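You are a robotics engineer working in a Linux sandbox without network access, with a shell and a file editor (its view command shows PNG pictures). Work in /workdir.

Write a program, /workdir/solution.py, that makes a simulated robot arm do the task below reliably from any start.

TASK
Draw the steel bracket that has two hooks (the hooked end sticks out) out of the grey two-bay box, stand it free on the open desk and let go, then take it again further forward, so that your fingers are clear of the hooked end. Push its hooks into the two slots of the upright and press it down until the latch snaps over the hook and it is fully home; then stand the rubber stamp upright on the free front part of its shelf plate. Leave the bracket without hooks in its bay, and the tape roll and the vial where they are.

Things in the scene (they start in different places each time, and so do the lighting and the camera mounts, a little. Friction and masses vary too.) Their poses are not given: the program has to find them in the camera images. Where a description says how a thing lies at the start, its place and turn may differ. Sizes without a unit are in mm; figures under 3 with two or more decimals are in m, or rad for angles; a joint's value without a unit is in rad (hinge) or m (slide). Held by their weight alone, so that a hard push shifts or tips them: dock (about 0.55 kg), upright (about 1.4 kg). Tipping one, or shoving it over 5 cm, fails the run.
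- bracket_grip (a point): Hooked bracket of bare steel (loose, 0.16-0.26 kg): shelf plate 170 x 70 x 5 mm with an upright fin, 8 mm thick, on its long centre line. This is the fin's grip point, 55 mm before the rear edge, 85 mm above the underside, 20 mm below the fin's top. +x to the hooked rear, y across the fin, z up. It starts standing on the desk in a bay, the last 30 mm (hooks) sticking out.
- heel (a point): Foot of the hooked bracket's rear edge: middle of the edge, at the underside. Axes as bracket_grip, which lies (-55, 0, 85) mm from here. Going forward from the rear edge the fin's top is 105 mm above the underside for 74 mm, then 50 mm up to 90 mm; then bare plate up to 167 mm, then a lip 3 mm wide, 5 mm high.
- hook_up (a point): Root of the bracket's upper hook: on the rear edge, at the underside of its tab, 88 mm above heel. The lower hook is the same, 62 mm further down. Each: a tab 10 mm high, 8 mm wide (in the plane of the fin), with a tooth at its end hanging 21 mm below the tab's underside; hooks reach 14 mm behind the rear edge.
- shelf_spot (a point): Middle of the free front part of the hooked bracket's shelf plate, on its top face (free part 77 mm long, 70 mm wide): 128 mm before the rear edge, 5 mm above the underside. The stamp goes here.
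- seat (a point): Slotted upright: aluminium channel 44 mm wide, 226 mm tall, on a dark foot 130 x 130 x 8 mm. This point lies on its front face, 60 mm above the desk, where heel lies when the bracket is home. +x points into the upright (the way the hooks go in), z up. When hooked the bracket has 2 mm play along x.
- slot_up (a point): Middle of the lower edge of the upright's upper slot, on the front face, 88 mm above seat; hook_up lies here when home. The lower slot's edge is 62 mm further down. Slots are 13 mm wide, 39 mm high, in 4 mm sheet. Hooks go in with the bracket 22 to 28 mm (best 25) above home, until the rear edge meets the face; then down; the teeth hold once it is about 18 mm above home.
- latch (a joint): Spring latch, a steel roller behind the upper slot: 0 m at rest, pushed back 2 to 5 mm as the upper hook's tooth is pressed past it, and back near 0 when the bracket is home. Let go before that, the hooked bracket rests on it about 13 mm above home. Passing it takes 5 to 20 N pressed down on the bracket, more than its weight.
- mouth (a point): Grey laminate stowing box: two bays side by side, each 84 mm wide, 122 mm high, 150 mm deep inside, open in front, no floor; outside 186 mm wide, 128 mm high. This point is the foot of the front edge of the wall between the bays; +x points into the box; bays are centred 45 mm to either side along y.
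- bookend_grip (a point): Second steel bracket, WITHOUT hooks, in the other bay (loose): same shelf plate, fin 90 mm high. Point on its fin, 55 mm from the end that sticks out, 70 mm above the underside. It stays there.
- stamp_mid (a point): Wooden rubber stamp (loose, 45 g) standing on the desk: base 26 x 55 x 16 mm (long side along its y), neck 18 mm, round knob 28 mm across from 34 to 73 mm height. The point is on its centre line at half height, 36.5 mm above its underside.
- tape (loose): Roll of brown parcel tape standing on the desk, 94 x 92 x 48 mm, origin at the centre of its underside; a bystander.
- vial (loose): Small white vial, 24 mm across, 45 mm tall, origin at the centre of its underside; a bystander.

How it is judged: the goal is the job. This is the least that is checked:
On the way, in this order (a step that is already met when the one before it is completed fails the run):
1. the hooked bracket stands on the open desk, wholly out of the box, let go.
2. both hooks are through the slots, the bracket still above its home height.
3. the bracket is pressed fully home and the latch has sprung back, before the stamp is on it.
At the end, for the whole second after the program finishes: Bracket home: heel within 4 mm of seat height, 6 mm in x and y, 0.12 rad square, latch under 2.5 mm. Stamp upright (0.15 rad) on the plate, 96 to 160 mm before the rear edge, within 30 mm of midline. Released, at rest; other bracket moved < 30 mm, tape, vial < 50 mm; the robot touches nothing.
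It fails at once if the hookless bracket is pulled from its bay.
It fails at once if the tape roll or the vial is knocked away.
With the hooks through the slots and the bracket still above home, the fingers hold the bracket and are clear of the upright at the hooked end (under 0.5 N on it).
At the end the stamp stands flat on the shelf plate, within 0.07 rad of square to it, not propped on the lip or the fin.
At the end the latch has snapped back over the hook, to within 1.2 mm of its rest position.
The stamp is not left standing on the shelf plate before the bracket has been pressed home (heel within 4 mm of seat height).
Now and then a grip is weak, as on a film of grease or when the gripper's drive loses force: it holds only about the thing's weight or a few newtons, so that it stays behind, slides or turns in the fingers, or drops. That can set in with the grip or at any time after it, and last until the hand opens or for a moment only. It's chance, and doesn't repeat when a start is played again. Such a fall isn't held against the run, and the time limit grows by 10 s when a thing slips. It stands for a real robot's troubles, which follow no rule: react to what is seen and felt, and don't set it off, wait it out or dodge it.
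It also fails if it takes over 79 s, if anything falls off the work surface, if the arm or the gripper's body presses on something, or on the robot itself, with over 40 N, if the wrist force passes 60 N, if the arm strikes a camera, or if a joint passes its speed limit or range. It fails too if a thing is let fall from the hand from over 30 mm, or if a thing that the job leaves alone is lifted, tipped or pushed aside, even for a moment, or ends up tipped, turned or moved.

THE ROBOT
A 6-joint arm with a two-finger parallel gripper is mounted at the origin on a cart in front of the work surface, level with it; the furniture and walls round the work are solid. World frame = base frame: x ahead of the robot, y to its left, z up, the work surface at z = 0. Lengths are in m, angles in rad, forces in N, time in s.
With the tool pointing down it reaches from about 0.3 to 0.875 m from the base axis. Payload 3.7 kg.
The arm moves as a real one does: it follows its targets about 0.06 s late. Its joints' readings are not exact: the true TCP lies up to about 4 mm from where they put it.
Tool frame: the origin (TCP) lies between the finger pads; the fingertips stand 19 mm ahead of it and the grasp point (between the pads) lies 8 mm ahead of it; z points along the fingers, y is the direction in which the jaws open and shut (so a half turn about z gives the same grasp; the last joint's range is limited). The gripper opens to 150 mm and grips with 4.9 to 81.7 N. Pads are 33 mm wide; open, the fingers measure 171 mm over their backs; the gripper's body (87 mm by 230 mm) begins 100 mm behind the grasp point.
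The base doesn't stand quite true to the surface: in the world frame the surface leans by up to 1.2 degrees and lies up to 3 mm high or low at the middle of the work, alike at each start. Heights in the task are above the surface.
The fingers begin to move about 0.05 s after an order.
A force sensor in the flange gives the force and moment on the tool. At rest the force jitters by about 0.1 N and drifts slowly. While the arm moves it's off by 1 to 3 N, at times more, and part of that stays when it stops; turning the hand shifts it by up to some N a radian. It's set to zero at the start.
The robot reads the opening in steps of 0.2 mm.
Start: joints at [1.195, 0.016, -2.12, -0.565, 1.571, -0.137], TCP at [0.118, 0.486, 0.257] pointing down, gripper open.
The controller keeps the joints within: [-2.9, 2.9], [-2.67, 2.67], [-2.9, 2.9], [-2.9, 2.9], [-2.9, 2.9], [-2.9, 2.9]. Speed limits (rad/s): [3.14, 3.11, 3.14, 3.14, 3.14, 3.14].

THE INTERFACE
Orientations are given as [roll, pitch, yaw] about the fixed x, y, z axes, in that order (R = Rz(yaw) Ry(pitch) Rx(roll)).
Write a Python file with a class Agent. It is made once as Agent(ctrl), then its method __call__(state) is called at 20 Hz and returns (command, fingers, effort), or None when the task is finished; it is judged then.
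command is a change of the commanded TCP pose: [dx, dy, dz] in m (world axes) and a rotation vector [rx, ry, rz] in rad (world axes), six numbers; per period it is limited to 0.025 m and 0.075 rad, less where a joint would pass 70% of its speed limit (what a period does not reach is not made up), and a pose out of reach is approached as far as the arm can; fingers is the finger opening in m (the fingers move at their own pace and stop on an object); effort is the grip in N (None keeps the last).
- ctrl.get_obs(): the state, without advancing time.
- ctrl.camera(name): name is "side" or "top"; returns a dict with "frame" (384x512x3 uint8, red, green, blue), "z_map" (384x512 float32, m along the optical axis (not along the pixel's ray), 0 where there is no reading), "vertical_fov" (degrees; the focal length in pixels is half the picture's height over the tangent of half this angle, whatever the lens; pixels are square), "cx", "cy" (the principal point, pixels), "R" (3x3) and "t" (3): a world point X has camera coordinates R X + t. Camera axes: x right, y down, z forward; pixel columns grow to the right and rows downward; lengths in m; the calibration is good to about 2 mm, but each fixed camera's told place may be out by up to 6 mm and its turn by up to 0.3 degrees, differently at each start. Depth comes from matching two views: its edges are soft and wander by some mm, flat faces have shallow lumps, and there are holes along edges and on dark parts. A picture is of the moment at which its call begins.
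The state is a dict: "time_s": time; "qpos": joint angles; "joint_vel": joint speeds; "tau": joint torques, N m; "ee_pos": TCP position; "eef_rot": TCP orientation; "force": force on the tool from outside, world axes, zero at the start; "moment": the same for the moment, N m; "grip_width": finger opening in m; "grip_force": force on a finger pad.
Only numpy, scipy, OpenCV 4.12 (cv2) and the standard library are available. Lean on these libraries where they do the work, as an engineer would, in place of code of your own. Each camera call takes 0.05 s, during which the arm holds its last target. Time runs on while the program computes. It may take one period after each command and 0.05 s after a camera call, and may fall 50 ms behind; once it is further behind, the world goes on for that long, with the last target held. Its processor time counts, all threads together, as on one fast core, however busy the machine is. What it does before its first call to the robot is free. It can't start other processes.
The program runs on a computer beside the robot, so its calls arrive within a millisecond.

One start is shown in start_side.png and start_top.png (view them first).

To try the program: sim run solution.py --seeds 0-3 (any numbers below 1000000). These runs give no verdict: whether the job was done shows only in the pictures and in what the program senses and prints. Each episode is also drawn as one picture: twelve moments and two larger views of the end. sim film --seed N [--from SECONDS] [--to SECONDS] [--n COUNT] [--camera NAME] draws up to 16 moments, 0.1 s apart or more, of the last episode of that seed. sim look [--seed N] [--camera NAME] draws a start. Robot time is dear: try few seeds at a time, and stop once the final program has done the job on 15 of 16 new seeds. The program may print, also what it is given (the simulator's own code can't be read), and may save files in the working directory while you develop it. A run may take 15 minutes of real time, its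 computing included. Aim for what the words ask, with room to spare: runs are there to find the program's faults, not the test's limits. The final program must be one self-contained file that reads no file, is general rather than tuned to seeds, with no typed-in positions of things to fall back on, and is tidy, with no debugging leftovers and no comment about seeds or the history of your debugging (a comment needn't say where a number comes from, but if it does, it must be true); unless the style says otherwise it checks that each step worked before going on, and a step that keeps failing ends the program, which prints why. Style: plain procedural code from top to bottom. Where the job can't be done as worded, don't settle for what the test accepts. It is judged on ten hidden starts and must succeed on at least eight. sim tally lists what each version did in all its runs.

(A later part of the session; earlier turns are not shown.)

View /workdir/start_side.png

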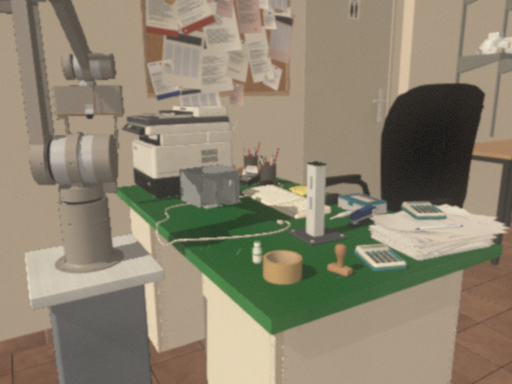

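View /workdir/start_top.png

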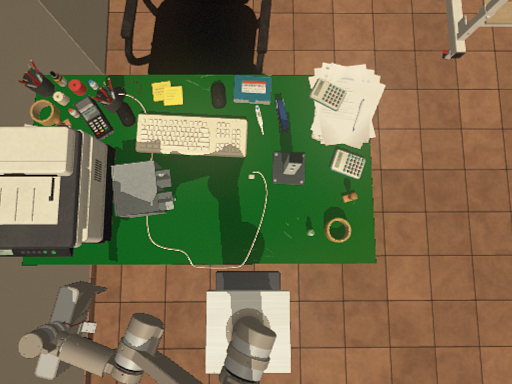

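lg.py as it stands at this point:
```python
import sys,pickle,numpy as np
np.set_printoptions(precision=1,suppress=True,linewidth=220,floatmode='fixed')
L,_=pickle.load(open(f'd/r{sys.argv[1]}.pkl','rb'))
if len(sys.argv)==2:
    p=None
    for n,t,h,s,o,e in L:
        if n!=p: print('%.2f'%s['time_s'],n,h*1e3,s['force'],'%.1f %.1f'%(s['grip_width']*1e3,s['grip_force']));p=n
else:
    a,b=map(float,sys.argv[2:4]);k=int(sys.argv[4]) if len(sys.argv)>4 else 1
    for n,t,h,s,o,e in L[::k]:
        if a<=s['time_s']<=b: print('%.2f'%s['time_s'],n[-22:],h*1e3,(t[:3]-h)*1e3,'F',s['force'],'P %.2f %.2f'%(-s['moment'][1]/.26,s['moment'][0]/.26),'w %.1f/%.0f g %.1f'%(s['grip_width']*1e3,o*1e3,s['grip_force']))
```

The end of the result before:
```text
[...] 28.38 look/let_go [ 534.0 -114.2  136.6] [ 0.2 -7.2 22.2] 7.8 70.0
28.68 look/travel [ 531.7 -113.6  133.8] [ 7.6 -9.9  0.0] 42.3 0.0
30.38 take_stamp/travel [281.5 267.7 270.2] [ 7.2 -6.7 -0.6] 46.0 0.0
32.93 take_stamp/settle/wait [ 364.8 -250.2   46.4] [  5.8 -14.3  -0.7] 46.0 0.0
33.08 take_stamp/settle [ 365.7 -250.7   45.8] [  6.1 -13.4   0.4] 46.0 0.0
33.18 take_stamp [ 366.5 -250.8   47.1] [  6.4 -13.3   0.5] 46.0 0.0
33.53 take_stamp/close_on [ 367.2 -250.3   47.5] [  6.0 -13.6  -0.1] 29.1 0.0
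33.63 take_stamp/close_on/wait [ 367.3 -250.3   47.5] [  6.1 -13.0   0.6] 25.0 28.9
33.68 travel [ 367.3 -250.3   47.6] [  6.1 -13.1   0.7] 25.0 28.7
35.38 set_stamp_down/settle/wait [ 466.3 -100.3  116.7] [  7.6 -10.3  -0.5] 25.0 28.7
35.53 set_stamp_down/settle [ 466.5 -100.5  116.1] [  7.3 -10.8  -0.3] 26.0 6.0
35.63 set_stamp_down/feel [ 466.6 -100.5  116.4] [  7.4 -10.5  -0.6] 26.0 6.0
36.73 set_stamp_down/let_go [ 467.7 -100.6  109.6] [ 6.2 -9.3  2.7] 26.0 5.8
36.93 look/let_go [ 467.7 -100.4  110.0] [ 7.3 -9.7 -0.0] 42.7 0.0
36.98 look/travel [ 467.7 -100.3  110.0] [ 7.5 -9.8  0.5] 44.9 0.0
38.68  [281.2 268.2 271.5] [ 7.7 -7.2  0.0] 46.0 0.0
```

View /workdir/pics/film_60_0.png

```bash
cd /workdir; python3 lg.py 0 4.3 5.4; echo; python3 lg.py 0 7.3 8.1; echo; python3 lg.py 0 13.1 17.0; echo;  python3 lg.py 0 19.2 19.8; echo; python3 lg.py 0 22.4 28.8; echo; python3 lg.py 0 36.3 37
```

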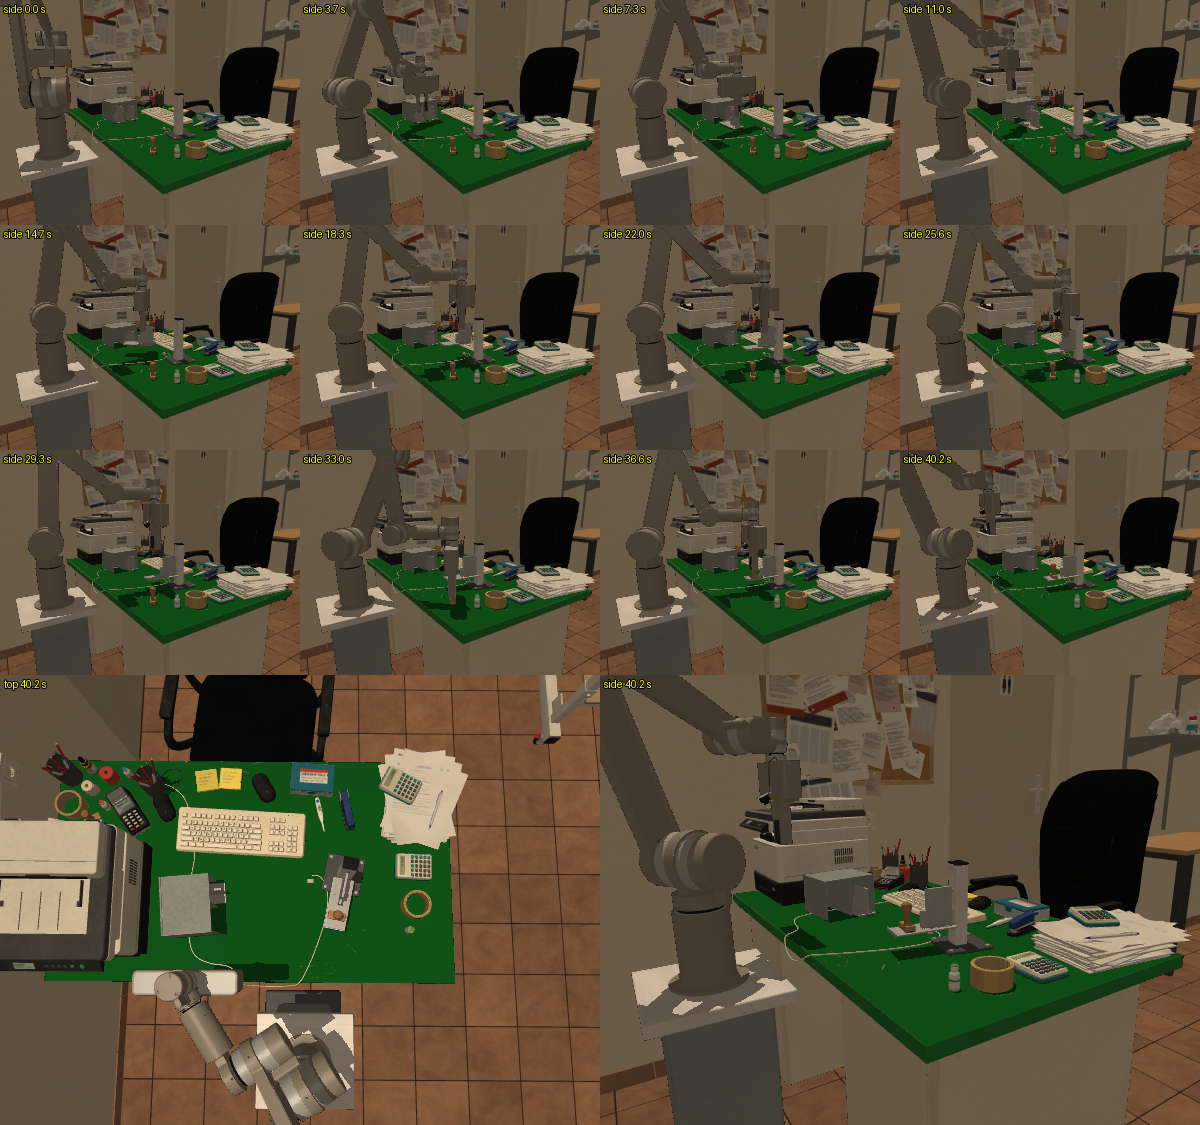

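```text
4.33 draw_from_bay/wait [465.5 269.1  82.5] [-0.1 -0.4 -0.5] F [ -0.3 -18.3  -0.1] P 0.02 -2.56 w 46.0/46 g 0.0
4.38 draw_from_bay/grip_fin [465.5 269.1  82.5] [-0.1 -0.4 -0.5] F [ -0.2 -18.5  -0.2] P -0.02 -2.50 w 46.0/34 g 0.0
4.43 draw_from_bay/grip_fin [465.4 269.1  82.4] [-0.1 -0.4 -0.4] F [ -0.4 -18.1  -0.1] P -0.00 -2.51 w 46.0/32 g 0.0
4.48 draw_from_bay/grip_fin [465.4 269.1  82.4] [-0.1 -0.4 -0.4] F [ -0.3 -18.2  -0.2] P 0.01 -2.46 w 42.1/30 g 0.0
4.53 draw_from_bay/grip_fin [465.4 269.1  82.4] [-0.1 -0.4 -0.4] F [ -0.4 -18.2  -0.4] P -0.03 -2.56 w 36.0/28 g 0.0
4.58 draw_from_bay/grip_fin [465.4 269.1  82.4] [-0.1 -0.4 -0.4] F [ -0.1 -18.2  -0.2] P 0.01 -2.49 w 32.1/26 g 0.0
4.63 draw_from_bay/grip_fin [465.4 269.0  82.4] [-0.1 -0.4 -0.4] F [ -0.2 -18.1  -0.1] P 0.03 -2.52 w 29.5/24 g 0.0
4.68 draw_from_bay/grip_fin [465.4 269.1  82.4] [-0.1 -0.4 -0.4] F [ -0.6 -18.4   0.2] P -0.05 -2.50 w 27.3/22 g 0.0
4.73 draw_from_bay/grip_fin [465.4 269.1  82.4] [-0.1 -0.4 -0.4] F [ -0.2 -18.5  -0.2] P -0.01 -2.52 w 25.2/20 g 0.0
4.78 draw_from_bay/grip_fin [465.4 269.0  82.4] [-0.1 -0.4 -0.4] F [ -0.4 -18.2  -0.4] P -0.02 -2.57 w 23.2/18 g 0.0
4.83 draw_from_bay/grip_fin [465.4 269.0  82.4] [-0.1 -0.4 -0.4] F [ -0.4 -18.4  -0.1] P -0.04 -2.56 w 21.0/16 g 0.0
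4.88 draw_from_bay/grip_fin [465.4 269.0  82.4] [-0.1 -0.4 -0.4] F [ -0.4 -18.2  -0.2] P 0.00 -2.56 w 19.1/14 g 0.0
4.93 draw_from_bay/grip_fin [465.4 269.1  82.4] [-0.1 -0.4 -0.4] F [ -0.3 -18.2  -0.2] P -0.03 -2.48 w 17.1/12 g 0.0
4.98 draw_from_bay/grip_fin [465.4 269.1  82.4] [-0.0 -0.4 -0.4] F [ -0.4 -18.2  -0.2] P -0.17 -2.55 w 15.2/10 g 0.1
5.03 _bay/grip_fin/close_on [465.4 269.0  82.4] [-0.0 -0.4 -0.4] F [ -0.5 -18.4  -0.1] P -0.24 -2.61 w 13.2/0 g 0.1
5.08 _bay/grip_fin/close_on [465.4 269.1  82.4] [-0.0 -0.4 -0.4] F [ -0.5 -18.4   0.1] P -0.20 -2.62 w 11.1/0 g 0.1
5.13 grip_fin/close_on/wait [465.5 269.1  82.5] [-0.1 -0.4 -0.5] F [  1.6 -15.3  -1.5] P 4.23 -0.35 w 7.8/0 g 69.9
5.18 draw_from_bay/travel [465.5 269.0  82.5] [-0.1 -0.3 -0.3] F [ -0.4 -18.7   0.9] P 0.31 -2.46 w 7.8/0 g 70.0
5.23 draw_from_bay/travel [465.5 269.0  82.5] [-0.1 -0.3 -0.0] F [ -1.1 -18.0   1.7] P -0.14 -1.90 w 7.8/0 g 70.0
5.28 draw_from_bay/travel [465.5 269.0  82.4] [-0.1 -0.3  0.4] F [ -0.8 -17.8   2.1] P -0.04 -1.78 w 7.8/0 g 70.0
5.33 draw_from_bay/travel [465.4 268.9  82.4] [-0.1 -0.3  1.0] F [ -0.4 -17.3   3.4] P 0.85 -1.30 w 7.8/0 g 70.0
5.38 draw_from_bay/travel [465.2 268.8  82.4] [ 0.1 -0.1  1.6] F [  0.3 -17.8   1.9] P 1.23 -2.00 w 7.8/0 g 70.0

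7.33 /set_bracket_down/feel [481.6  85.9  87.3] [-0.2  0.4 -0.9] F [ -0.4 -17.5  -2.8] P 0.10 -3.03 w 7.8/0 g 70.0
7.38 /set_bracket_down/feel [481.7  86.0  87.4] [-0.2  0.3 -1.5] F [ -0.3 -17.9  -2.6] P 0.08 -3.08 w 8.0/0 g 10.0
7.43 /set_bracket_down/feel [482.0  86.1  87.6] [-0.5  0.2 -2.3] F [ -0.3 -17.7  -2.3] P 0.07 -2.94 w 8.0/0 g 10.0
7.48 /set_bracket_down/feel [482.1  86.2  87.4] [-0.7  0.1 -2.6] F [ -0.1 -17.6  -2.4] P 0.11 -2.95 w 8.0/0 g 10.0
7.53 /set_bracket_down/feel [482.0  86.3  86.7] [-0.6  0.0 -2.6] F [ -0.1 -17.5  -2.3] P 0.08 -2.92 w 8.0/0 g 10.0
7.58 /set_bracket_down/feel [481.9  86.3  85.9] [-0.4 -0.0 -2.3] F [  0.1 -17.7  -2.5] P 0.05 -2.96 w 8.0/0 g 10.0
7.63 /set_bracket_down/feel [481.7  86.3  85.0] [-0.3 -0.1 -2.0] F [ -0.4 -17.7  -2.3] P 0.00 -2.92 w 8.0/0 g 10.0
7.68 /set_bracket_down/feel [481.6  86.3  84.2] [-0.2 -0.1 -1.8] F [ -0.7 -17.8  -2.1] P -0.03 -2.90 w 8.0/0 g 10.0
7.73 /set_bracket_down/feel [481.6  86.4  83.5] [-0.1 -0.1 -1.7] F [ -0.3 -17.3  -2.2] P 0.05 -2.91 w 8.0/0 g 10.0
7.78 /set_bracket_down/feel [481.6  86.4  82.9] [-0.1 -0.1 -1.6] F [ -0.0 -17.4  -2.6] P 0.05 -2.95 w 8.0/0 g 10.0
7.83 /set_bracket_down/feel [481.6  86.4  82.3] [0.0 0.0 0.4] F [ -2.1 -18.0   3.2] P -0.89 -2.45 w 8.0/0 g 10.0
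7.88 et_bracket_down/let_go [482.0  86.4  82.3] [-0.3 -0.0  0.5] F [ -0.7 -18.3   3.5] P 0.02 -2.26 w 8.0/46 g 10.0
7.93 et_bracket_down/let_go [481.7  86.5  82.4] [-0.1 -0.1  0.4] F [  0.4 -17.4  -0.5] P 0.70 -2.31 w 8.0/46 g 10.0
7.98 et_bracket_down/let_go [481.4  86.5  82.5] [ 0.2 -0.1  0.3] F [ -0.5 -18.1  -0.0] P -0.09 -2.49 w 11.7/46 g 0.0
8.03 et_bracket_down/let_go [481.4  86.5  82.5] [ 0.3 -0.1  0.2] F [ -0.6 -18.2   0.2] P -0.04 -2.51 w 18.9/46 g 0.0
8.08 et_bracket_down/let_go [481.4  86.5  82.5] [ 0.3 -0.1  0.2] F [ -0.1 -18.0   0.2] P 0.02 -2.50 w 27.1/46 g 0.0

13.13 take_bracket/grip_fin [480.7 139.6  85.7] [-0.1 -0.4 -0.7] F [ -0.3 -18.1   0.3] P 0.04 -2.50 w 19.1/14 g 0.0
13.18 take_bracket/grip_fin [480.7 139.6  85.6] [-0.1 -0.4 -0.6] F [ -0.2 -18.0  -0.0] P 0.05 -2.54 w 17.1/12 g 0.0
13.23 racket/grip_fin/travel [480.6 139.6  85.6] [-0.7 -0.4 -0.6] F [ -0.8 -18.2   0.4] P -0.66 -2.61 w 15.2/15 g 0.4
13.28 racket/grip_fin/travel [480.5 139.6  85.6] [-1.2 -0.5 -0.6] F [ -0.6 -18.5   0.3] P -0.32 -2.55 w 13.2/15 g 0.2
13.33 racket/grip_fin/travel [480.1 139.6  85.5] [-1.4 -0.5 -0.5] F [ -0.4 -18.2  -0.1] P 0.02 -2.52 w 14.5/15 g 0.0
13.38 racket/grip_fin/travel [479.5 139.5  85.3] [-1.3 -0.5 -0.3] F [ -0.2 -18.1  -0.3] P 0.04 -2.49 w 15.0/15 g 0.0
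13.43 racket/grip_fin/travel [478.7 139.4  85.2] [-1.1 -0.4 -0.2] F [ -1.0 -17.7   0.3] P -0.08 -2.46 w 15.2/15 g 0.0
13.48 racket/grip_fin/travel [478.0 139.4  85.2] [-1.1 -0.4 -0.2] F [ -1.0 -17.6  -0.1] P -0.01 -2.46 w 15.2/15 g 0.0
13.53 cket/grip_fin/close_on [477.4 139.3  85.3] [-0.5 -0.4 -0.3] F [ -0.5 -17.4  -0.3] P -0.03 -2.42 w 15.2/0 g 0.0
13.58 cket/grip_fin/close_on [476.9 139.3  85.3] [ 0.1 -0.3 -0.3] F [ -0.5 -17.9   0.1] P -0.00 -2.44 w 15.2/0 g 0.0
13.63 cket/grip_fin/close_on [476.7 139.3  85.3] [ 0.3 -0.3 -0.3] F [ -0.3 -18.1  -0.1] P -0.01 -2.48 w 11.3/0 g 0.0
13.68 grip_fin/close_on/wait [476.8 139.3  85.4] [ 0.2 -0.3 -0.4] F [ -0.1 -17.8  -0.2] P -0.02 -2.37 w 7.8/0 g 70.0
13.73 feel_for_slots/travel [476.8 139.3  85.4] [ 0.2 -0.3  0.2] F [ -0.3 -18.0  -0.3] P 0.14 -2.47 w 7.8/0 g 70.0
13.78 feel_for_slots/travel [476.8 139.3  85.4] [ 0.2 -0.3  1.4] F [ -0.1 -17.9  -2.1] P 0.14 -2.47 w 7.8/0 g 70.0
13.83 feel_for_slots/travel [476.6 139.2  85.7] [ 0.4 -0.3  3.1] F [ -0.7 -18.3  -2.6] P 0.04 -2.50 w 7.8/0 g 70.0
13.88 feel_for_slots/travel [476.0 139.2  86.3] [ 1.0 -0.2  5.0] F [ -0.8 -18.0  -3.2] P -0.18 -2.48 w 7.8/0 g 47.0
13.93 feel_for_slots/travel [475.7 139.1  87.9] [ 1.6 -1.3  6.5] F [ -1.2 -18.2  -3.0] P -0.20 -2.61 w 7.8/0 g 39.1
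13.98 feel_for_slots/travel [475.9 139.1  90.5] [ 2.1 -3.6  7.7] F [ -1.2 -17.6  -1.9] P -0.07 -2.32 w 7.8/0 g 38.3
14.03 feel_for_slots/travel [476.3 138.6  94.0] [ 2.7 -6.5  8.2] F [ -1.2 -16.7  -2.8] P -0.11 -2.18 w 7.8/0 g 38.2
14.08 feel_for_slots/travel [477.1 136.8  98.1] [ 3.2 -9.2  8.0] F [ -0.7 -16.7  -1.4] P -0.10 -2.17 w 7.8/0 g 38.2
14.13 feel_for_slots/travel [478.4 133.7 102.4] [  3.7 -11.7   7.7] F [ -0.5 -16.8  -2.8] P -0.03 -2.09 w 7.8/0 g 38.2
14.18 feel_for_slots/travel [479.9 129.3 106.7] [  4.2 -14.2   7.4] F [ -0.2 -16.4  -2.1] P 0.03 -2.20 w 7.8/0 g 38.2
14.23 feel_for_slots/travel [481.6 123.8 110.9] [  4.5 -15.4   7.3] F [  0.0 -16.7  -2.9] P 0.10 -2.16 w 7.8/0 g 38.2
14.28 feel_for_slots/travel [483.6 117.2 115.0] [  4.5 -15.6   7.3] F [  1.7 -17.1  -2.5] P 0.20 -2.26 w 7.8/0 g 38.2
14.33 feel_for_slots/travel [485.7 110.2 119.1] [  4.5 -15.4   7.3] F [  2.0 -16.8  -1.8] P 0.28 -2.42 w 7.8/0 g 38.2
14.38 feel_for_slots/travel [487.9 103.2 123.2] [  4.4 -15.2   7.2] F [  2.8 -18.2  -2.3] P 0.40 -2.42 w 7.8/0 g 38.2
14.43 feel_for_slots/travel [489.9  96.2 127.2] [  4.4 -15.0   7.2] F [  2.8 -16.0  -4.2] P 0.53 -2.30 w 7.8/0 g 38.2
14.48 feel_for_slots/travel [492.0  89.4 131.2] [  4.3 -15.0   7.2] F [  3.0 -15.5  -1.9] P 0.57 -2.27 w 7.8/0 g 38.2
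14.53 feel_for_slots/travel [494.0  82.6 135.3] [  4.3 -14.9   7.2] F [  4.4 -15.1  -2.1] P 0.57 -2.21 w 7.8/0 g 38.2
14.58 feel_for_slots/travel [496.1  75.8 139.3] [  4.3 -14.9   7.2] F [  5.1 -15.1  -3.9] P 0.66 -2.16 w 7.8/0 g 38.2
14.63 feel_for_slots/travel [498.1  69.0 143.4] [  4.3 -14.9   7.2] F [  4.9 -15.4  -3.2] P 0.70 -2.06 w 7.8/0 g 38.2
14.68 feel_for_slots/travel [500.1  62.2 147.4] [  4.3 -14.9   7.2] F [  4.7 -14.3  -2.4] P 0.73 -2.05 w 7.8/0 g 38.2
14.73 feel_for_slots/travel [502.2  55.4 151.5] [  4.3 -14.9   7.2] F [  5.2 -14.5  -2.2] P 0.77 -1.91 w 7.8/0 g 38.2
14.78 feel_for_slots/travel [504.2  48.6 155.5] [  4.3 -15.0   7.3] F [  5.8 -13.4  -1.4] P 0.77 -1.89 w 7.8/0 g 38.2
14.83 feel_for_slots/travel [506.2  41.9 159.6] [  4.3 -15.0   7.3] F [  4.9 -12.8  -3.4] P 0.94 -1.86 w 7.8/0 g 38.2
14.88 feel_for_slots/travel [508.3  35.1 163.6] [  4.3 -15.0   7.2] F [  5.7 -13.7  -3.9] P 0.89 -1.78 w 7.8/0 g 38.2
14.93 feel_for_slots/travel [510.3  28.3 167.7] [  3.9 -15.7   6.6] F [  6.5 -12.1  -3.0] P 1.02 -1.62 w 7.8/0 g 38.2
14.98 feel_for_slots/travel [512.4  21.4 171.7] [  3.0 -17.1   5.3] F [  5.8 -10.7  -3.3] P 1.02 -1.44 w 7.8/0 g 38.2
15.03 feel_for_slots/travel [514.3  14.1 175.4] [  1.8 -18.8   3.5] F [  6.9 -11.2  -2.2] P 1.14 -1.39 w 7.8/0 g 38.2
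15.08 feel_for_slots/travel [515.8   5.9 178.5] [  0.6 -20.4   1.8] F [ 6.6 -8.7 -1.9] P 1.24 -1.24 w 7.8/0 g 38.2
15.13 feel_for_slots/travel [516.7  -3.0 180.7] [ -0.4 -21.9   0.3] F [ 5.6 -9.2 -2.2] P 1.16 -1.23 w 7.8/0 g 38.2
15.18 feel_for_slots/travel [516.9 -12.7 182.0] [ -1.2 -23.5  -1.0] F [ 7.6 -8.4 -2.0] P 1.18 -1.17 w 7.8/0 g 38.2
15.23 feel_for_slots/travel [516.8 -23.1 182.7] [ -1.7 -24.3  -1.7] F [ 8.2 -9.0 -2.7] P 1.16 -1.15 w 7.8/0 g 38.2
15.28 feel_for_slots/travel [516.2 -34.2 182.7] [ -1.6 -24.3  -1.7] F [ 7.6 -9.3 -2.7] P 1.12 -1.37 w 7.8/0 g 38.2
15.33 feel_for_slots/travel [515.3 -45.6 182.8] [ -1.4 -24.2  -1.8] F [ 6.4 -9.3 -3.7] P 0.98 -1.37 w 7.8/0 g 38.2
15.38 feel_for_slots/travel [514.6 -56.9 182.9] [ -1.1 -22.2  -1.9] F [  7.1 -10.8  -2.1] P 0.96 -1.40 w 7.8/0 g 38.2
15.43 feel_for_slots/travel [514.1 -68.1 183.0] [ -0.9 -18.6  -2.0] F [  7.6 -10.8  -2.7] P 1.03 -1.80 w 7.8/0 g 38.2
15.48 feel_for_slots/travel [513.6 -78.0 183.1] [ -0.7 -14.3  -2.1] F [  6.5 -10.9  -1.5] P 0.96 -1.95 w 7.8/0 g 38.2
15.53 feel_for_slots/travel [513.3 -85.9 183.1] [ -0.6 -10.1  -2.1] F [  6.8 -11.4  -2.6] P 1.05 -1.96 w 7.8/0 g 38.2
15.58 feel_for_slots/travel [513.0 -91.8 183.0] [-0.4 -6.1 -2.0] F [  7.5 -11.7  -2.3] P 1.11 -1.90 w 7.8/0 g 38.2
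15.63 _for_slots/settle/wait [512.8 -95.6 182.7] [-0.2 -2.2 -1.7] F [  7.9 -11.0  -2.5] P 1.03 -1.93 w 7.8/0 g 38.2
15.68 _for_slots/settle/wait [512.7 -97.5 182.4] [-0.1 -0.4 -1.4] F [  8.1 -10.7  -2.6] P 1.07 -1.87 w 7.8/0 g 38.2
15.73 _for_slots/settle/wait [512.6 -97.7 182.1] [-0.0 -0.2 -1.1] F [ 8.0 -9.0 -2.3] P 1.18 -1.05 w 7.8/0 g 38.2
15.78 feel_for_slots/feel [512.6 -97.6 181.9] [ 0.5 -0.3 -0.9] F [ 7.8 -9.6 -2.5] P 1.09 -1.43 w 7.8/0 g 38.2
15.83 feel_for_slots/feel [512.6 -97.5 181.8] [ 0.9 -0.6 -0.8] F [ 7.3 -9.4 -2.3] P 0.95 -1.34 w 7.8/0 g 38.2
15.88 feel_for_slots/feel [512.9 -97.4 181.7] [ 1.2 -0.8 -0.7] F [ 7.4 -9.6 -2.5] P 0.97 -1.28 w 7.8/0 g 38.2
15.93 feel_for_slots/feel [513.4 -97.4 181.6] [ 1.2 -0.8 -0.6] F [ 7.4 -9.3 -2.4] P 1.10 -1.33 w 7.8/0 g 38.2
15.98 feel_for_slots/feel [514.0 -97.6 181.6] [ 1.0 -0.8 -0.6] F [ 7.3 -9.4 -2.5] P 1.09 -1.33 w 7.8/0 g 38.2
16.03 feel_for_slots/feel [514.6 -97.7 181.5] [ 1.0 -0.7 -0.5] F [ 7.4 -9.9 -2.2] P 1.10 -1.37 w 7.8/0 g 38.2
16.08 feel_for_slots/feel [515.1 -97.8 181.5] [ 0.9 -0.7 -0.5] F [  7.3 -10.1  -2.5] P 1.09 -1.39 w 7.8/0 g 38.2
16.13 feel_for_slots/feel [515.6 -98.0 181.5] [ 0.9 -0.7 -0.5] F [ 6.8 -9.9 -2.5] P 1.01 -1.42 w 7.8/0 g 38.2
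16.18 feel_for_slots/feel [516.0 -98.1 181.4] [ 1.0 -0.6 -0.4] F [  6.9 -10.1  -2.4] P 1.09 -1.44 w 7.8/0 g 38.2
16.23 feel_for_slots/feel [516.5 -98.2 181.4] [ 0.9 -0.6 -0.4] F [ 7.0 -9.9 -2.4] P 1.03 -1.43 w 7.8/0 g 38.2
16.28 feel_for_slots/feel [517.0 -98.3 181.4] [ 0.9 -0.6 -0.4] F [  6.6 -10.0  -2.5] P 1.03 -1.41 w 7.8/0 g 38.2
16.33 feel_for_slots/feel [517.5 -98.4 181.4] [ 1.0 -0.6 -0.4] F [  6.6 -10.1  -2.1] P 1.01 -1.38 w 7.8/0 g 38.2
16.38 feel_for_slots/feel [518.0 -98.6 181.5] [ 0.9 -0.6 -0.5] F [  6.3 -10.3  -2.2] P 1.03 -1.42 w 7.8/0 g 38.2
16.43 feel_for_slots/feel [518.5 -98.7 181.4] [ 1.0 -0.6 -0.4] F [  6.3 -10.7  -2.2] P 1.00 -1.44 w 7.8/0 g 38.2
16.48 feel_for_slots/feel [519.0 -98.8 181.5] [ 0.9 -0.6 -0.5] F [  7.2 -10.2  -2.6] P 1.05 -1.45 w 7.8/0 g 38.2
16.53 feel_for_slots/feel [519.4 -98.9 181.4] [ 1.0 -0.6 -0.4] F [  6.7 -10.0  -2.3] P 1.11 -1.47 w 7.8/0 g 38.2
16.58 feel_for_slots/feel [519.9 -99.0 181.4] [ 0.9 -0.6 -0.4] F [  6.9 -10.0  -2.5] P 1.04 -1.45 w 7.8/0 g 38.2
16.63 feel_for_slots/feel [520.4 -99.1 181.4] [ 0.9 -0.6 -0.4] F [  6.8 -10.0  -2.5] P 1.06 -1.36 w 7.8/0 g 38.2
16.68 feel_for_slots/feel [520.9 -99.2 181.4] [-0.4  0.1  0.0] F [ 3.8 -9.3 -1.8] P -1.45 -0.96 w 7.8/0 g 38.2
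16.73 feel_for_slots/travel [521.0 -99.1 181.2] [-0.7  0.1  0.2] F [ 5.6 -9.7 -2.4] P -0.19 -1.38 w 7.8/0 g 38.2
16.78 feel_for_slots/travel [520.9 -99.0 181.3] [-1.2  0.0  0.1] F [  6.5 -10.0  -2.7] P 0.74 -1.30 w 7.8/0 g 38.2
16.83 feel_for_slots/travel [520.7 -98.8 181.5] [-1.7  0.0 -0.0] F [ 7.1 -9.9 -2.7] P 1.11 -1.41 w 7.8/0 g 38.2
16.88 feel_for_slots/travel [520.2 -98.7 181.5] [-1.8  0.7 -0.0] F [  7.9 -10.5  -2.3] P 1.23 -1.50 w 7.8/0 g 38.2
16.93 feel_for_slots/travel [519.3 -98.3 181.3] [-1.4  1.8  0.1] F [  7.8 -11.1  -2.6] P 1.13 -1.64 w 7.8/0 g 38.2
16.98 feel_for_slots/travel [518.3 -97.6 181.2] [-0.7  3.2  0.2] F [  7.6 -10.8  -2.3] P 1.04 -1.68 w 7.8/0 g 38.2

19.23 feel_for_slots/feel [530.9 -84.5 181.8] [-0.1 -1.4 -0.4] F [ 7.2 -9.3 -2.1] P 1.15 -1.35 w 7.8/0 g 38.2
19.28 feel_for_slots/feel [530.8 -85.0 181.8] [-0.1 -1.4 -0.4] F [ 7.0 -9.7 -2.6] P 1.12 -1.35 w 7.8/0 g 38.2
19.33 feel_for_slots/feel [530.6 -85.4 181.8] [-0.1 -1.4 -0.4] F [ 6.8 -9.9 -3.1] P 1.08 -1.37 w 7.8/0 g 38.2
19.38 feel_for_slots/feel [530.5 -85.9 181.8] [-0.1 -1.4 -0.4] F [ 7.0 -9.7 -2.8] P 1.00 -1.44 w 7.8/0 g 38.2
19.43 feel_for_slots/feel [530.4 -86.4 181.8] [-0.1 -1.4 -0.4] F [ 7.2 -9.6 -2.5] P 1.07 -1.40 w 7.8/0 g 38.2
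19.48 feel_for_slots/feel [530.3 -86.9 181.8] [0.1 0.4 0.0] F [ 7.2 -9.0 -2.8] P 1.19 -0.28 w 7.8/0 g 38.2
19.53 feel_for_slots/travel [530.3 -87.0 181.8] [-0.2  0.6 -0.0] F [ 7.8 -7.9 -3.0] P 1.47 0.19 w 7.8/0 g 38.2
19.58 feel_for_slots/travel [530.3 -86.9 182.1] [-0.7  0.7 -0.3] F [ 8.0 -9.3 -2.5] P 1.27 -1.01 w 7.8/0 g 38.2
19.63 feel_for_slots/travel [530.2 -86.7 182.3] [-1.4  0.9 -0.5] F [ 7.9 -9.2 -2.2] P 1.27 -1.22 w 7.8/0 g 38.2
19.68 feel_for_slots/travel [529.6 -86.6 182.3] [-1.9  1.2 -0.5] F [ 7.5 -9.7 -2.4] P 1.28 -1.50 w 7.8/0 g 38.2
19.73 feel_for_slots/travel [528.6 -86.1 182.1] [-2.2  1.4 -0.4] F [  7.6 -10.1  -1.9] P 1.21 -1.40 w 7.8/0 g 38.2
19.78 feel_for_slots/travel [527.4 -85.6 182.0] [-2.7  1.5 -0.2] F [  8.0 -10.2  -2.4] P 1.17 -1.51 w 7.8/0 g 38.2

22.43 push_hooks_in/feel [ 530.2 -113.3  169.9] [ 1.2 -0.4  0.1] F [ 7.1 -9.5 -2.2] P 1.08 -1.40 w 7.8/0 g 38.2
22.48 push_hooks_in/feel [ 530.8 -113.4  169.8] [ 1.2 -0.4  0.2] F [  6.6 -10.2  -2.2] P 1.04 -1.37 w 7.8/0 g 38.2
22.53 push_hooks_in/feel [ 531.4 -113.5  169.9] [ 1.2 -0.4  0.1] F [ 7.0 -9.9 -2.4] P 1.04 -1.44 w 7.8/0 g 38.2
< truncated lines 136-146 >
...13.4  169.1] [-0.1 -0.2 -1.1] F [  7.0 -10.3  -2.2] P 1.03 -1.45 w 7.8/0 g 38.2
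23.13 press_home/press_down [ 532.2 -113.5  169.1] [-0.2 -0.1 -2.0] F [  7.3 -10.3  -1.9] P 1.10 -1.49 w 7.8/0 g 38.2
23.18 press_home/press_down [ 532.3 -113.5  168.9] [-0.3 -0.1 -2.5] F [  6.6 -10.2  -2.3] P 1.12 -1.47 w 7.8/0 g 38.2
23.23 press_home/press_down [ 532.3 -113.5  168.2] [-0.3 -0.1 -2.5] F [  6.9 -10.0  -1.8] P 1.05 -1.39 w 7.8/0 g 38.2
23.28 press_home/press_down [ 532.2 -113.5  167.2] [-0.1 -0.1 -2.3] F [  6.8 -10.4  -2.2] P 1.04 -1.41 w 7.8/0 g 38.2
23.33 press_home/press_down [ 532.1 -113.4  166.2] [-0.0 -0.2 -2.1] F [ 7.3 -9.9 -2.1] P 1.11 -1.37 w 7.8/0 g 38.2
23.38 press_home/press_down [ 532.0 -113.4  165.1] [ 0.0 -0.2 -1.8] F [  7.2 -10.3  -2.2] P 1.05 -1.42 w 7.8/0 g 38.2
23.43 press_home/press_down [ 532.0 -113.4  164.2] [ 0.1 -0.2 -1.7] F [  7.2 -10.0  -1.7] P 1.11 -1.42 w 7.8/0 g 38.2
23.48 press_home/press_down [ 532.0 -113.4  163.3] [ 0.0 -0.2 -1.6] F [  7.4 -10.0  -2.0] P 1.10 -1.39 w 7.8/0 g 38.2
23.53 press_home/press_down [ 532.0 -113.4  162.5] [ 0.0 -0.2 -1.5] F [ 7.3 -9.7 -2.3] P 1.16 -1.44 w 7.8/0 g 38.2
23.58 press_home/press_down [ 532.0 -113.4  161.7] [ 0.0 -0.2 -1.5] F [  7.9 -10.3  -2.2] P 1.15 -1.49 w 7.8/0 g 38.2
23.63 press_home/press_down [ 532.0 -113.4  160.9] [ 0.0 -0.2 -1.2] F [  7.4 -10.6  -2.2] P 1.08 -1.50 w 7.8/0 g 38.2
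23.68 press_home/press_down [ 532.0 -113.4  160.1] [ 0.1 -0.2 -0.9] F [  5.9 -10.3  -1.1] P 0.70 -1.39 w 7.8/0 g 38.2
23.73 press_home/press_down [ 531.9 -113.3  159.4] [ 0.1 -0.3 -0.7] F [  5.1 -10.4  -0.1] P -0.65 -1.19 w 7.8/0 g 38.2
23.78 press_home/press_down [ 531.8 -113.3  158.9] [ 0.2 -0.3 -0.7] F [ 5.4 -9.9  0.4] P -0.82 -1.08 w 7.8/0 g 38.2
23.83 press_home/press_down [ 531.9 -113.3  158.5] [ 0.1 -0.3 -0.8] F [  5.2 -10.0   0.1] P -0.94 -1.02 w 7.8/0 g 38.2
23.88 press_home/press_down [ 531.9 -113.4  158.1] [ 0.1 -0.2 -0.9] F [ 5.1 -9.9 -0.3] P -0.95 -1.02 w 7.8/0 g 38.2
23.93 press_home/press_down [ 532.0 -113.4  157.7] [-0.0 -0.2 -1.0] F [ 4.6 -9.6  1.4] P -1.58 -0.90 w 7.8/0 g 38.2
23.98 press_home/press_down [ 532.2 -113.4  157.5] [-0.2 -0.2 -1.3] F [ 5.0 -9.8  2.6] P -0.90 -0.98 w 7.8/0 g 38.2
24.03 press_home/press_down [ 532.5 -113.5  157.3] [-0.5 -0.1 -1.6] F [  5.6 -10.0   2.8] P -0.35 -1.03 w 7.8/0 g 38.2
24.08 press_home/press_down [ 532.8 -113.5  157.0] [-0.8 -0.1 -1.8] F [  6.7 -10.1   3.2] P 0.39 -1.16 w 7.8/0 g 38.2
24.13 press_home/press_down [ 532.9 -113.6  156.6] [-0.9 -0.0 -1.9] F [  7.4 -10.0   3.5] P 0.93 -1.27 w 7.8/0 g 38.2
24.18 press_home/press_down [ 532.9 -113.6  156.1] [-0.9 -0.0 -1.9] F [  7.5 -10.2   3.8] P 1.22 -1.32 w 7.8/0 g 38.2
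24.23 press_home/press_down [ 532.8 -113.5  155.5] [-0.8 -0.1 -1.8] F [  8.0 -10.4   3.8] P 1.33 -1.58 w 7.8/0 g 38.2
24.28 press_home/press_down [ 532.6 -113.5  154.8] [-0.6 -0.1 -1.6] F [  8.1 -10.6   3.9] P 1.29 -1.88 w 7.8/0 g 38.2
24.33 press_home/press_down [ 532.5 -113.5  154.1] [-0.5 -0.1 -1.4] F [  7.6 -11.6   4.1] P 1.21 -2.24 w 7.8/0 g 38.2
24.38 press_home/press_down [ 532.4 -113.4  153.4] [-0.4 -0.2 -1.2] F [  7.3 -11.7   3.8] P 1.16 -2.49 w 7.8/0 g 38.2
24.43 press_home/press_down [ 532.3 -113.4  152.9] [-0.3 -0.2 -1.2] F [  7.5 -11.8   4.2] P 1.04 -2.44 w 7.8/0 g 38.2
24.48 press_home/press_down [ 532.2 -113.4  152.3] [-0.2 -0.2 -1.1] F [  7.0 -11.4   3.5] P 0.98 -2.48 w 7.8/0 g 38.2
24.53 press_home/press_down [ 532.1 -113.4  151.7] [-0.1 -0.2 -1.0] F [  7.0 -11.5   4.1] P 0.96 -2.45 w 7.8/0 g 38.2
24.58 press_home/press_down [ 532.1 -113.4  151.1] [-0.1 -0.2 -1.0] F [  7.4 -10.8   4.2] P 1.04 -2.20 w 7.8/0 g 38.2
24.63 press_home/press_down [ 532.1 -113.3  150.6] [-0.0 -0.3 -0.9] F [  7.1 -10.7   3.7] P 0.91 -2.33 w 7.8/0 g 38.2
24.68 press_home/press_down [ 532.0 -113.3  150.1] [-0.0 -0.3 -0.9] F [  6.7 -10.6   4.1] P 0.92 -2.39 w 7.8/0 g 38.2
24.73 press_home/press_down [ 532.0 -113.4  149.6] [-0.0 -0.2 -0.9] F [  6.0 -11.0   4.5] P 0.52 -2.17 w 7.8/0 g 70.2
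24.78 press_home/press_down [ 532.0 -113.3  149.1] [-0.0 -0.3 -0.9] F [ 5.0 -9.7  6.0] P -0.34 -1.24 w 7.8/0 g 70.0
24.83 press_home/press_down [ 532.0 -113.3  148.7] [-0.0 -0.3 -0.7] F [ 4.8 -9.4  6.9] P -1.00 -0.99 w 7.8/0 g 70.0
24.88 press_home/press_down [ 532.0 -113.3  148.3] [-0.0 -0.3 -0.6] F [ 4.7 -9.4  7.6] P -1.14 -0.96 w 7.8/0 g 70.0
24.93 press_home/press_down [ 532.0 -113.3  148.0] [-0.0 -0.3 -0.5] F [ 4.3 -9.3  7.6] P -1.41 -0.90 w 7.8/0 g 70.0
24.98 press_home/press_down [ 532.0 -113.3  147.7] [-0.0 -0.3 -0.5] F [ 4.2 -9.6  7.9] P -1.67 -0.85 w 7.8/0 g 70.0
25.03 press_home/press_down [ 532.0 -113.3  147.5] [-0.0 -0.3 -0.6] F [ 4.4 -9.5  7.7] P -1.82 -0.88 w 7.8/0 g 70.0
25.08 press_home/press_down [ 532.0 -113.3  147.3] [-0.0 -0.3 -0.6] F [ 4.1 -9.4  7.5] P -1.81 -0.81 w 7.8/0 g 70.0
25.13 press_home/press_down [ 532.0 -113.3  147.1] [-0.0 -0.3 -0.6] F [ 4.4 -9.6  7.7] P -1.81 -0.88 w 7.8/0 g 70.0
25.18 press_home/press_down [ 532.1 -113.3  146.8] [-0.0 -0.3 -0.6] F [ 4.3 -9.8  7.6] P -1.82 -0.82 w 7.8/0 g 70.0
25.23 press_home/press_down [ 532.1 -113.3  146.6] [-0.0 -0.3 -0.6] F [  4.8 -10.1   7.6] P -1.70 -0.89 w 7.8/0 g 70.0
25.28 press_home/press_down [ 532.1 -113.3  146.3] [-0.1 -0.3 -0.7] F [  4.7 -10.1   7.6] P -1.56 -0.97 w 7.8/0 g 70.0
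25.33 press_home/press_down [ 532.1 -113.3  146.1] [-0.1 -0.3 -0.6] F [ 4.8 -9.7  7.0] P -1.39 -0.94 w 7.8/0 g 70.0
25.38 press_home/press_down [ 532.1 -113.3  145.8] [-0.1 -0.3 -0.6] F [ 5.2 -9.8  6.7] P -1.13 -0.98 w 7.8/0 g 70.0
25.43 press_home/press_down [ 532.1 -113.3  145.6] [-0.1 -0.3 -0.6] F [ 5.7 -9.8  6.8] P -0.83 -1.03 w 7.8/0 g 70.0
25.48 press_home/press_down [ 532.1 -113.3  145.3] [-0.1 -0.3 -0.6] F [ 6.0 -9.8  6.5] P -0.58 -1.05 w 7.8/0 g 70.0
25.53 press_home/press_down [ 532.1 -113.3  145.0] [-0.1 -0.3 -0.6] F [  6.1 -10.1   6.3] P -0.36 -1.18 w 7.8/0 g 70.0
25.58 press_home/press_down [ 532.1 -113.3  144.8] [-0.1 -0.3 -0.6] F [  7.2 -10.2   5.4] P 0.01 -1.25 w 7.8/0 g 70.0
25.63 press_home/press_down [ 532.1 -113.3  144.5] [-0.1 -0.3 -0.6] F [  7.1 -10.5   5.4] P 0.28 -1.28 w 7.8/0 g 70.0
25.68 press_home/press_down [ 532.1 -113.3  144.2] [-0.1 -0.3 -0.5] F [  7.3 -10.2   4.8] P 0.65 -1.34 w 7.8/0 g 70.0
25.73 press_home/press_down [ 532.1 -113.3  144.0] [-0.1 -0.3 -0.5] F [  7.8 -10.4   5.1] P 1.09 -1.46 w 7.8/0 g 70.0
25.78 press_home/press_down [ 532.1 -113.3  143.7] [-0.1 -0.3 -0.5] F [  8.7 -10.2   4.4] P 1.56 -1.56 w 7.8/0 g 70.0
25.83 press_home/press_down [ 532.1 -113.3  143.4] [-0.1 -0.3 -0.4] F [  9.2 -10.9   4.0] P 2.01 -1.63 w 7.8/0 g 70.0
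25.88 press_home/press_down [ 532.1 -113.3  143.1] [-0.1 -0.3 -0.4] F [  9.6 -10.7   3.2] P 2.46 -1.78 w 7.8/0 g 70.0
25.93 press_home/press_down [ 532.1 -113.3  142.8] [-0.1 -0.3 -0.4] F [ 10.3 -11.2   2.7] P 2.97 -1.89 w 7.8/0 g 70.0
25.98 press_home/press_down [ 532.1 -113.3  142.5] [-0.1 -0.3 -0.3] F [ 10.6 -10.9   2.2] P 3.44 -2.02 w 7.8/0 g 70.0
26.03 press_home/press_down [ 532.0 -113.3  142.2] [ 0.0 -0.3 -0.2] F [ 10.5 -11.0   1.8] P 3.16 -1.80 w 7.8/0 g 70.0
26.08 press_home/press_down [ 531.8 -113.2  141.7] [ 0.2 -0.4 -0.0] F [ 10.0 -11.0   0.7] P 2.88 -1.87 w 7.8/0 g 70.0
26.13 press_home/press_down [ 531.6 -113.1  141.2] [ 0.5 -0.5  0.2] F [ 10.1 -11.2  -1.4] P 2.85 -1.90 w 7.8/0 g 70.0
26.18 press_home/press_down [ 531.3 -113.1  140.7] [ 0.7 -0.5  0.5] F [  9.6 -11.0  -2.3] P 2.60 -1.89 w 7.8/0 g 70.0
26.23 press_home/press_down [ 531.2 -113.0  140.3] [ 0.9 -0.6  0.7] F [  9.5 -11.2  -2.9] P 2.57 -1.80 w 7.8/0 g 70.0
26.28 press_home/press_down [ 531.2 -113.0  140.0] [ 0.9 -0.6  0.7] F [  8.9 -10.6  -2.9] P 2.00 -1.66 w 7.8/0 g 70.0
26.33 press_home/press_down [ 531.2 -113.0  139.8] [ 0.9 -0.6  0.7] F [  8.5 -10.8  -2.8] P 1.31 -1.50 w 7.8/0 g 70.0
26.38 press_home/press_down [ 531.2 -113.0  139.6] [ 0.8 -0.6  0.6] F [  7.4 -10.9  -2.9] P 0.58 -1.33 w 7.8/0 g 70.0
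26.43 press_home/press_down [ 531.2 -113.0  139.4] [ 0.8 -0.6  0.5] F [  7.0 -10.6  -2.5] P -0.12 -1.16 w 7.8/0 g 70.0
26.48 press_home/press_down [ 531.2 -113.0  139.2] [ 0.8 -0.6  0.4] F [  6.3 -10.4  -1.9] P -0.89 -1.01 w 7.8/0 g 70.0
26.53 press_home/press_down [ 531.3 -113.0  139.0] [ 0.8 -0.6  0.4] F [  5.6 -10.1  -1.7] P -1.79 -0.93 w 7.8/0 g 70.0
26.58 press_home/press_down [ 531.3 -113.0  138.9] [ 0.8 -0.6  0.3] F [ 3.9 -9.9 -0.5] P -3.12 -0.55 w 7.8/0 g 70.0
26.63 press_home/press_down [ 531.3 -113.1  138.7] [ 0.7 -0.5  0.2] F [ 4.0 -9.4 -0.3] P -3.40 -0.27 w 7.8/0 g 70.0
26.68 press_home/press_down [ 531.5 -113.2  138.6] [ 0.6 -0.4  0.1] F [ 3.9 -9.3  0.2] P -3.46 -0.08 w 7.8/0 g 70.0
26.73 press_home/press_down [ 531.6 -113.2  138.6] [ 0.4 -0.4 -0.1] F [ 4.0 -9.6  0.5] P -3.68 -0.05 w 7.8/0 g 70.0
26.78 press_home/press_down [ 531.8 -113.3  138.4] [ 0.3 -0.3 -0.2] F [  4.2 -10.0   0.9] P -3.87 -0.05 w 7.8/0 g 70.0
26.83 press_home/press_down [ 531.9 -113.3  138.3] [ 0.2 -0.3 -0.3] F [ 3.8 -9.6  1.3] P -4.03 -0.09 w 7.8/0 g 70.0
26.88 press_home/press_down [ 531.9 -113.4  138.1] [ 0.1 -0.2 -0.4] F [ 3.6 -9.7  1.2] P -4.20 -0.21 w 7.8/0 g 70.0
26.93 press_home/press_down [ 531.9 -113.4  137.8] [ 0.1 -0.2 -0.4] F [ 4.1 -9.5  1.2] P -4.26 -0.21 w 7.8/0 g 70.0
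26.98 press_home/press_down [ 531.9 -113.4  137.6] [ 0.1 -0.2 -0.4] F [  3.6 -10.0   1.3] P -4.32 -0.25 w 7.8/0 g 70.0
27.03 press_home/press_down [ 531.9 -113.4  137.3] [ 0.1 -0.2 -0.4] F [ 4.0 -9.9  1.9] P -4.39 -0.22 w 7.8/0 g 70.0
27.08 press_home/press_down [ 531.9 -113.4  137.1] [ 0.1 -0.2 -0.4] F [ 4.0 -9.9  1.4] P -4.48 -0.26 w 7.8/0 g 70.0
27.13 press_home/press_down [ 532.0 -113.5  136.9] [-0.0 -0.2 -0.5] F [ 3.7 -9.5  4.0] P -4.83 -0.00 w 7.8/0 g 70.0
27.18 press_home/press_down [ 532.2 -113.5  136.9] [-0.2 -0.1 -0.7] F [ 3.4 -9.2  5.1] P -5.30 0.25 w 7.8/0 g 70.0
27.23 press_home/press_down [ 532.4 -113.6  136.9] [-0.4 -0.0 -0.9] F [ 3.1 -8.7  6.2] P -5.74 0.46 w 7.8/0 g 70.0
27.28 press_home/press_down [ 532.6 -113.6  136.9] [-0.6  0.0 -1.2] F [ 3.0 -8.7  7.5] P -6.21 0.63 w 7.8/0 g 70.0
27.33 press_home/press_down [ 532.7 -113.7  136.9] [-0.8  0.1 -1.4] F [ 2.8 -8.5  8.5] P -6.51 0.68 w 7.8/0 g 70.0
27.38 press_home/press_down [ 532.9 -113.8  136.8] [-1.0  0.2 -1.6] F [ 2.4 -8.6 10.1] P -6.97 0.80 w 7.8/0 g 70.0
27.43 press_home/press_down [ 533.0 -113.8  136.8] [-1.2  0.2 -1.9] F [ 2.5 -8.6 11.6] P -7.33 0.93 w 7.8/0 g 70.0
27.48 press_home/press_down [ 533.2 -113.9  136.8] [-1.3  0.2 -2.1] F [ 1.8 -8.4 13.0] P -7.81 1.11 w 7.8/0 g 70.0
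27.53 press_home/press_down [ 533.3 -113.9  136.7] [-1.5  0.3 -2.3] F [ 1.9 -8.3 14.2] P -8.15 1.12 w 7.8/0 g 70.0
27.58 press_home/press_down [ 533.5 -113.9  136.7] [-1.7  0.3 -2.5] F [ 1.5 -8.3 15.3] P -8.48 1.18 w 7.8/0 g 70.0
27.63 press_home/press_down [ 533.6 -114.0  136.7] [-1.9  0.4 -2.7] F [ 1.2 -8.0 16.3] P -8.78 1.30 w 7.8/0 g 70.0
27.68 press_home/press_down [ 533.7 -114.0  136.7] [-2.1  0.4 -2.9] F [ 0.9 -8.3 16.8] P -9.03 1.35 w 7.8/0 g 70.0
27.73 press_home/press_down [ 533.8 -114.1  136.7] [-2.2  0.5 -3.1] F [ 0.7 -8.2 18.1] P -9.26 1.37 w 7.8/0 g 70.0
27.78 press_home/press_down [ 533.9 -114.1  136.6] [-2.4  0.5 -3.2] F [ 0.7 -8.1 18.7] P -9.32 1.40 w 7.8/0 g 70.0
27.83 press_home/press_down [ 534.0 -114.1  136.6] [-2.5  0.5 -3.3] F [ 0.1 -7.7 19.5] P -9.61 1.78 w 7.8/0 g 70.0
27.88 press_home/press_down [ 534.0 -114.2  136.6] [-2.6  0.6 -3.4] F [ 0.4 -7.6 19.8] P -9.45 2.01 w 7.8/0 g 70.0
27.93 press_home/press_down [ 534.0 -114.2  136.6] [-2.7  0.6 -3.5] F [ 0.1 -7.8 20.8] P -9.61 2.06 w 7.8/0 g 70.0
27.98 press_home/press_down [ 534.0 -114.2  136.6] [-2.8  0.6 -3.6] F [-0.0 -7.6 21.1] P -9.72 2.17 w 7.8/0 g 70.0
28.03 press_home/press_down [ 534.0 -114.2  136.6] [-2.9  0.6 -3.6] F [ 0.3 -7.3 21.6] P -9.54 2.25 w 7.8/0 g 70.0
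28.08 home/press_down/travel [ 534.0 -114.2  136.6] [-2.9  0.6 -3.5] F [ 0.6 -7.2 21.6] P -9.67 2.44 w 7.8/0 g 70.0
28.13 home/press_down/travel [ 534.0 -114.2  136.5] [-2.8  0.6 -3.4] F [-0.0 -7.0 22.3] P -9.66 2.53 w 7.8/0 g 70.0
28.18 home/press_down/travel [ 534.0 -114.2  136.6] [-2.9  0.6 -3.4] F [ 0.2 -7.2 22.3] P -9.68 2.42 w 7.8/0 g 70.0
28.23 home/press_down/travel [ 534.0 -114.2  136.6] [-2.9  0.6 -3.3] F [ 0.3 -7.2 22.1] P -9.66 2.47 w 7.8/0 g 70.0
28.28 home/press_down/travel [ 534.0 -114.2  136.6] [-2.9  0.6 -3.2] F [-0.1 -7.0 22.4] P -9.71 2.45 w 7.8/0 g 70.0
28.33 home/press_down/travel [ 534.0 -114.2  136.5] [-2.8  0.6 -3.1] F [ 0.3 -7.1 22.1] P -9.62 2.55 w 7.8/0 g 70.0
28.38 look/let_go [ 534.0 -114.2  136.6] [-2.9  0.6 -3.1] F [ 0.2 -7.2 22.2] P -9.63 2.44 w 7.8/46 g 70.0
28.43 look/let_go [ 534.0 -114.2  136.6] [-2.8  0.6 -3.1] F [ 0.2 -7.0 22.1] P -9.65 2.48 w 7.8/46 g 70.0
28.48 look/let_go [ 533.4 -114.1  135.9] [-2.3  0.5 -2.4] F [  7.5 -10.7   1.3] P 1.33 -1.53 w 11.5/46 g 0.0
28.53 look/let_go [ 532.7 -113.9  135.0] [-1.6  0.3 -1.5] F [  7.3 -10.5   0.4] P 1.14 -1.40 w 18.7/46 g 0.0
28.58 look/let_go [ 532.2 -113.8  134.3] [-1.1  0.2 -0.9] F [  7.7 -10.3  -0.6] P 0.98 -1.42 w 26.9/46 g 0.0
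28.63 look/let_go [ 531.9 -113.7  134.0] [-0.8  0.1 -0.5] F [  7.7 -10.2  -0.0] P 1.08 -1.38 w 35.6/46 g 0.0
28.68 look/travel [ 531.7 -113.6  133.8] [-0.6  0.0  1.5] F [ 7.6 -9.9  0.0] P 1.07 -1.42 w 42.3/46 g 0.0
28.73 look/travel [ 531.4 -113.5  133.5] [-0.3 -0.1  5.5] F [ 7.9 -9.9  0.1] P 1.26 -1.45 w 44.7/46 g 0.0
28.78 look/travel [ 530.2 -113.1  133.4] [ 1.0 -0.5 11.2] F [  7.0 -10.2  -0.8] P 1.02 -1.37 w 45.6/46 g 0.0

36.33 set_stamp_down/feel [ 467.5 -100.8  112.5] [-0.4  0.1 -1.4] F [  7.3 -10.1  -0.2] P 1.01 -1.38 w 26.0/0 g 6.0
36.38 set_stamp_down/feel [ 467.5 -100.8  112.1] [-0.4  0.1 -1.4] F [  7.1 -10.3  -0.6] P 1.01 -1.45 w 26.0/0 g 6.0
36.43 set_stamp_down/feel [ 467.5 -100.8  111.7] [-0.4  0.1 -1.4] F [  7.2 -10.2  -0.4] P 1.01 -1.43 w 26.0/0 g 6.0
36.48 set_stamp_down/feel [ 467.5 -100.8  111.3] [-0.4  0.1 -1.3] F [  7.4 -10.2  -0.3] P 1.06 -1.38 w 26.0/0 g 6.0
36.53 set_stamp_down/feel [ 467.5 -100.7  110.9] [-0.4  0.1 -1.3] F [  7.9 -10.2  -0.3] P 1.04 -1.37 w 26.0/0 g 6.0
36.58 set_stamp_down/feel [ 467.5 -100.7  110.5] [-0.4  0.0 -1.3] F [  7.3 -10.1   0.2] P 1.02 -1.40 w 26.0/0 g 6.0
36.63 set_stamp_down/feel [ 467.5 -100.7  110.1] [-0.4  0.0 -1.3] F [  6.9 -10.0   0.4] P 0.93 -1.41 w 26.0/0 g 6.0
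36.68 set_stamp_down/feel [ 467.6 -100.7  109.8] [0.0 0.0 0.4] F [ 6.7 -9.9  1.8] P 0.72 -1.11 w 26.0/0 g 5.9
36.73 set_stamp_down/let_go [ 467.7 -100.6  109.6] [-0.1 -0.1  0.6] F [ 6.2 -9.3  2.7] P 0.51 -1.04 w 26.0/46 g 5.8
36.78 set_stamp_down/let_go [ 467.7 -100.5  109.8] [-0.1 -0.2  0.4] F [  6.7 -10.0   1.6] P 0.83 -1.41 w 26.0/46 g 5.9
36.83 set_stamp_down/let_go [ 467.7 -100.4  109.9] [-0.1 -0.3  0.3] F [  7.1 -10.1   0.6] P 1.11 -1.44 w 29.9/46 g 0.0
36.88 set_stamp_down/let_go [ 467.7 -100.4  110.0] [-0.1 -0.3  0.2] F [  7.3 -10.0   0.4] P 1.04 -1.44 w 36.9/46 g 0.0
36.93 look/let_go [ 467.7 -100.4  110.0] [-0.0 -0.3  0.2] F [ 7.3 -9.7 -0.0] P 1.09 -1.38 w 42.7/46 g 0.0
36.98 look/travel [ 467.7 -100.3  110.0] [-0.0 -0.3  2.0] F [ 7.5 -9.8  0.5] P 1.04 -1.42 w 44.9/46 g 0.0
```

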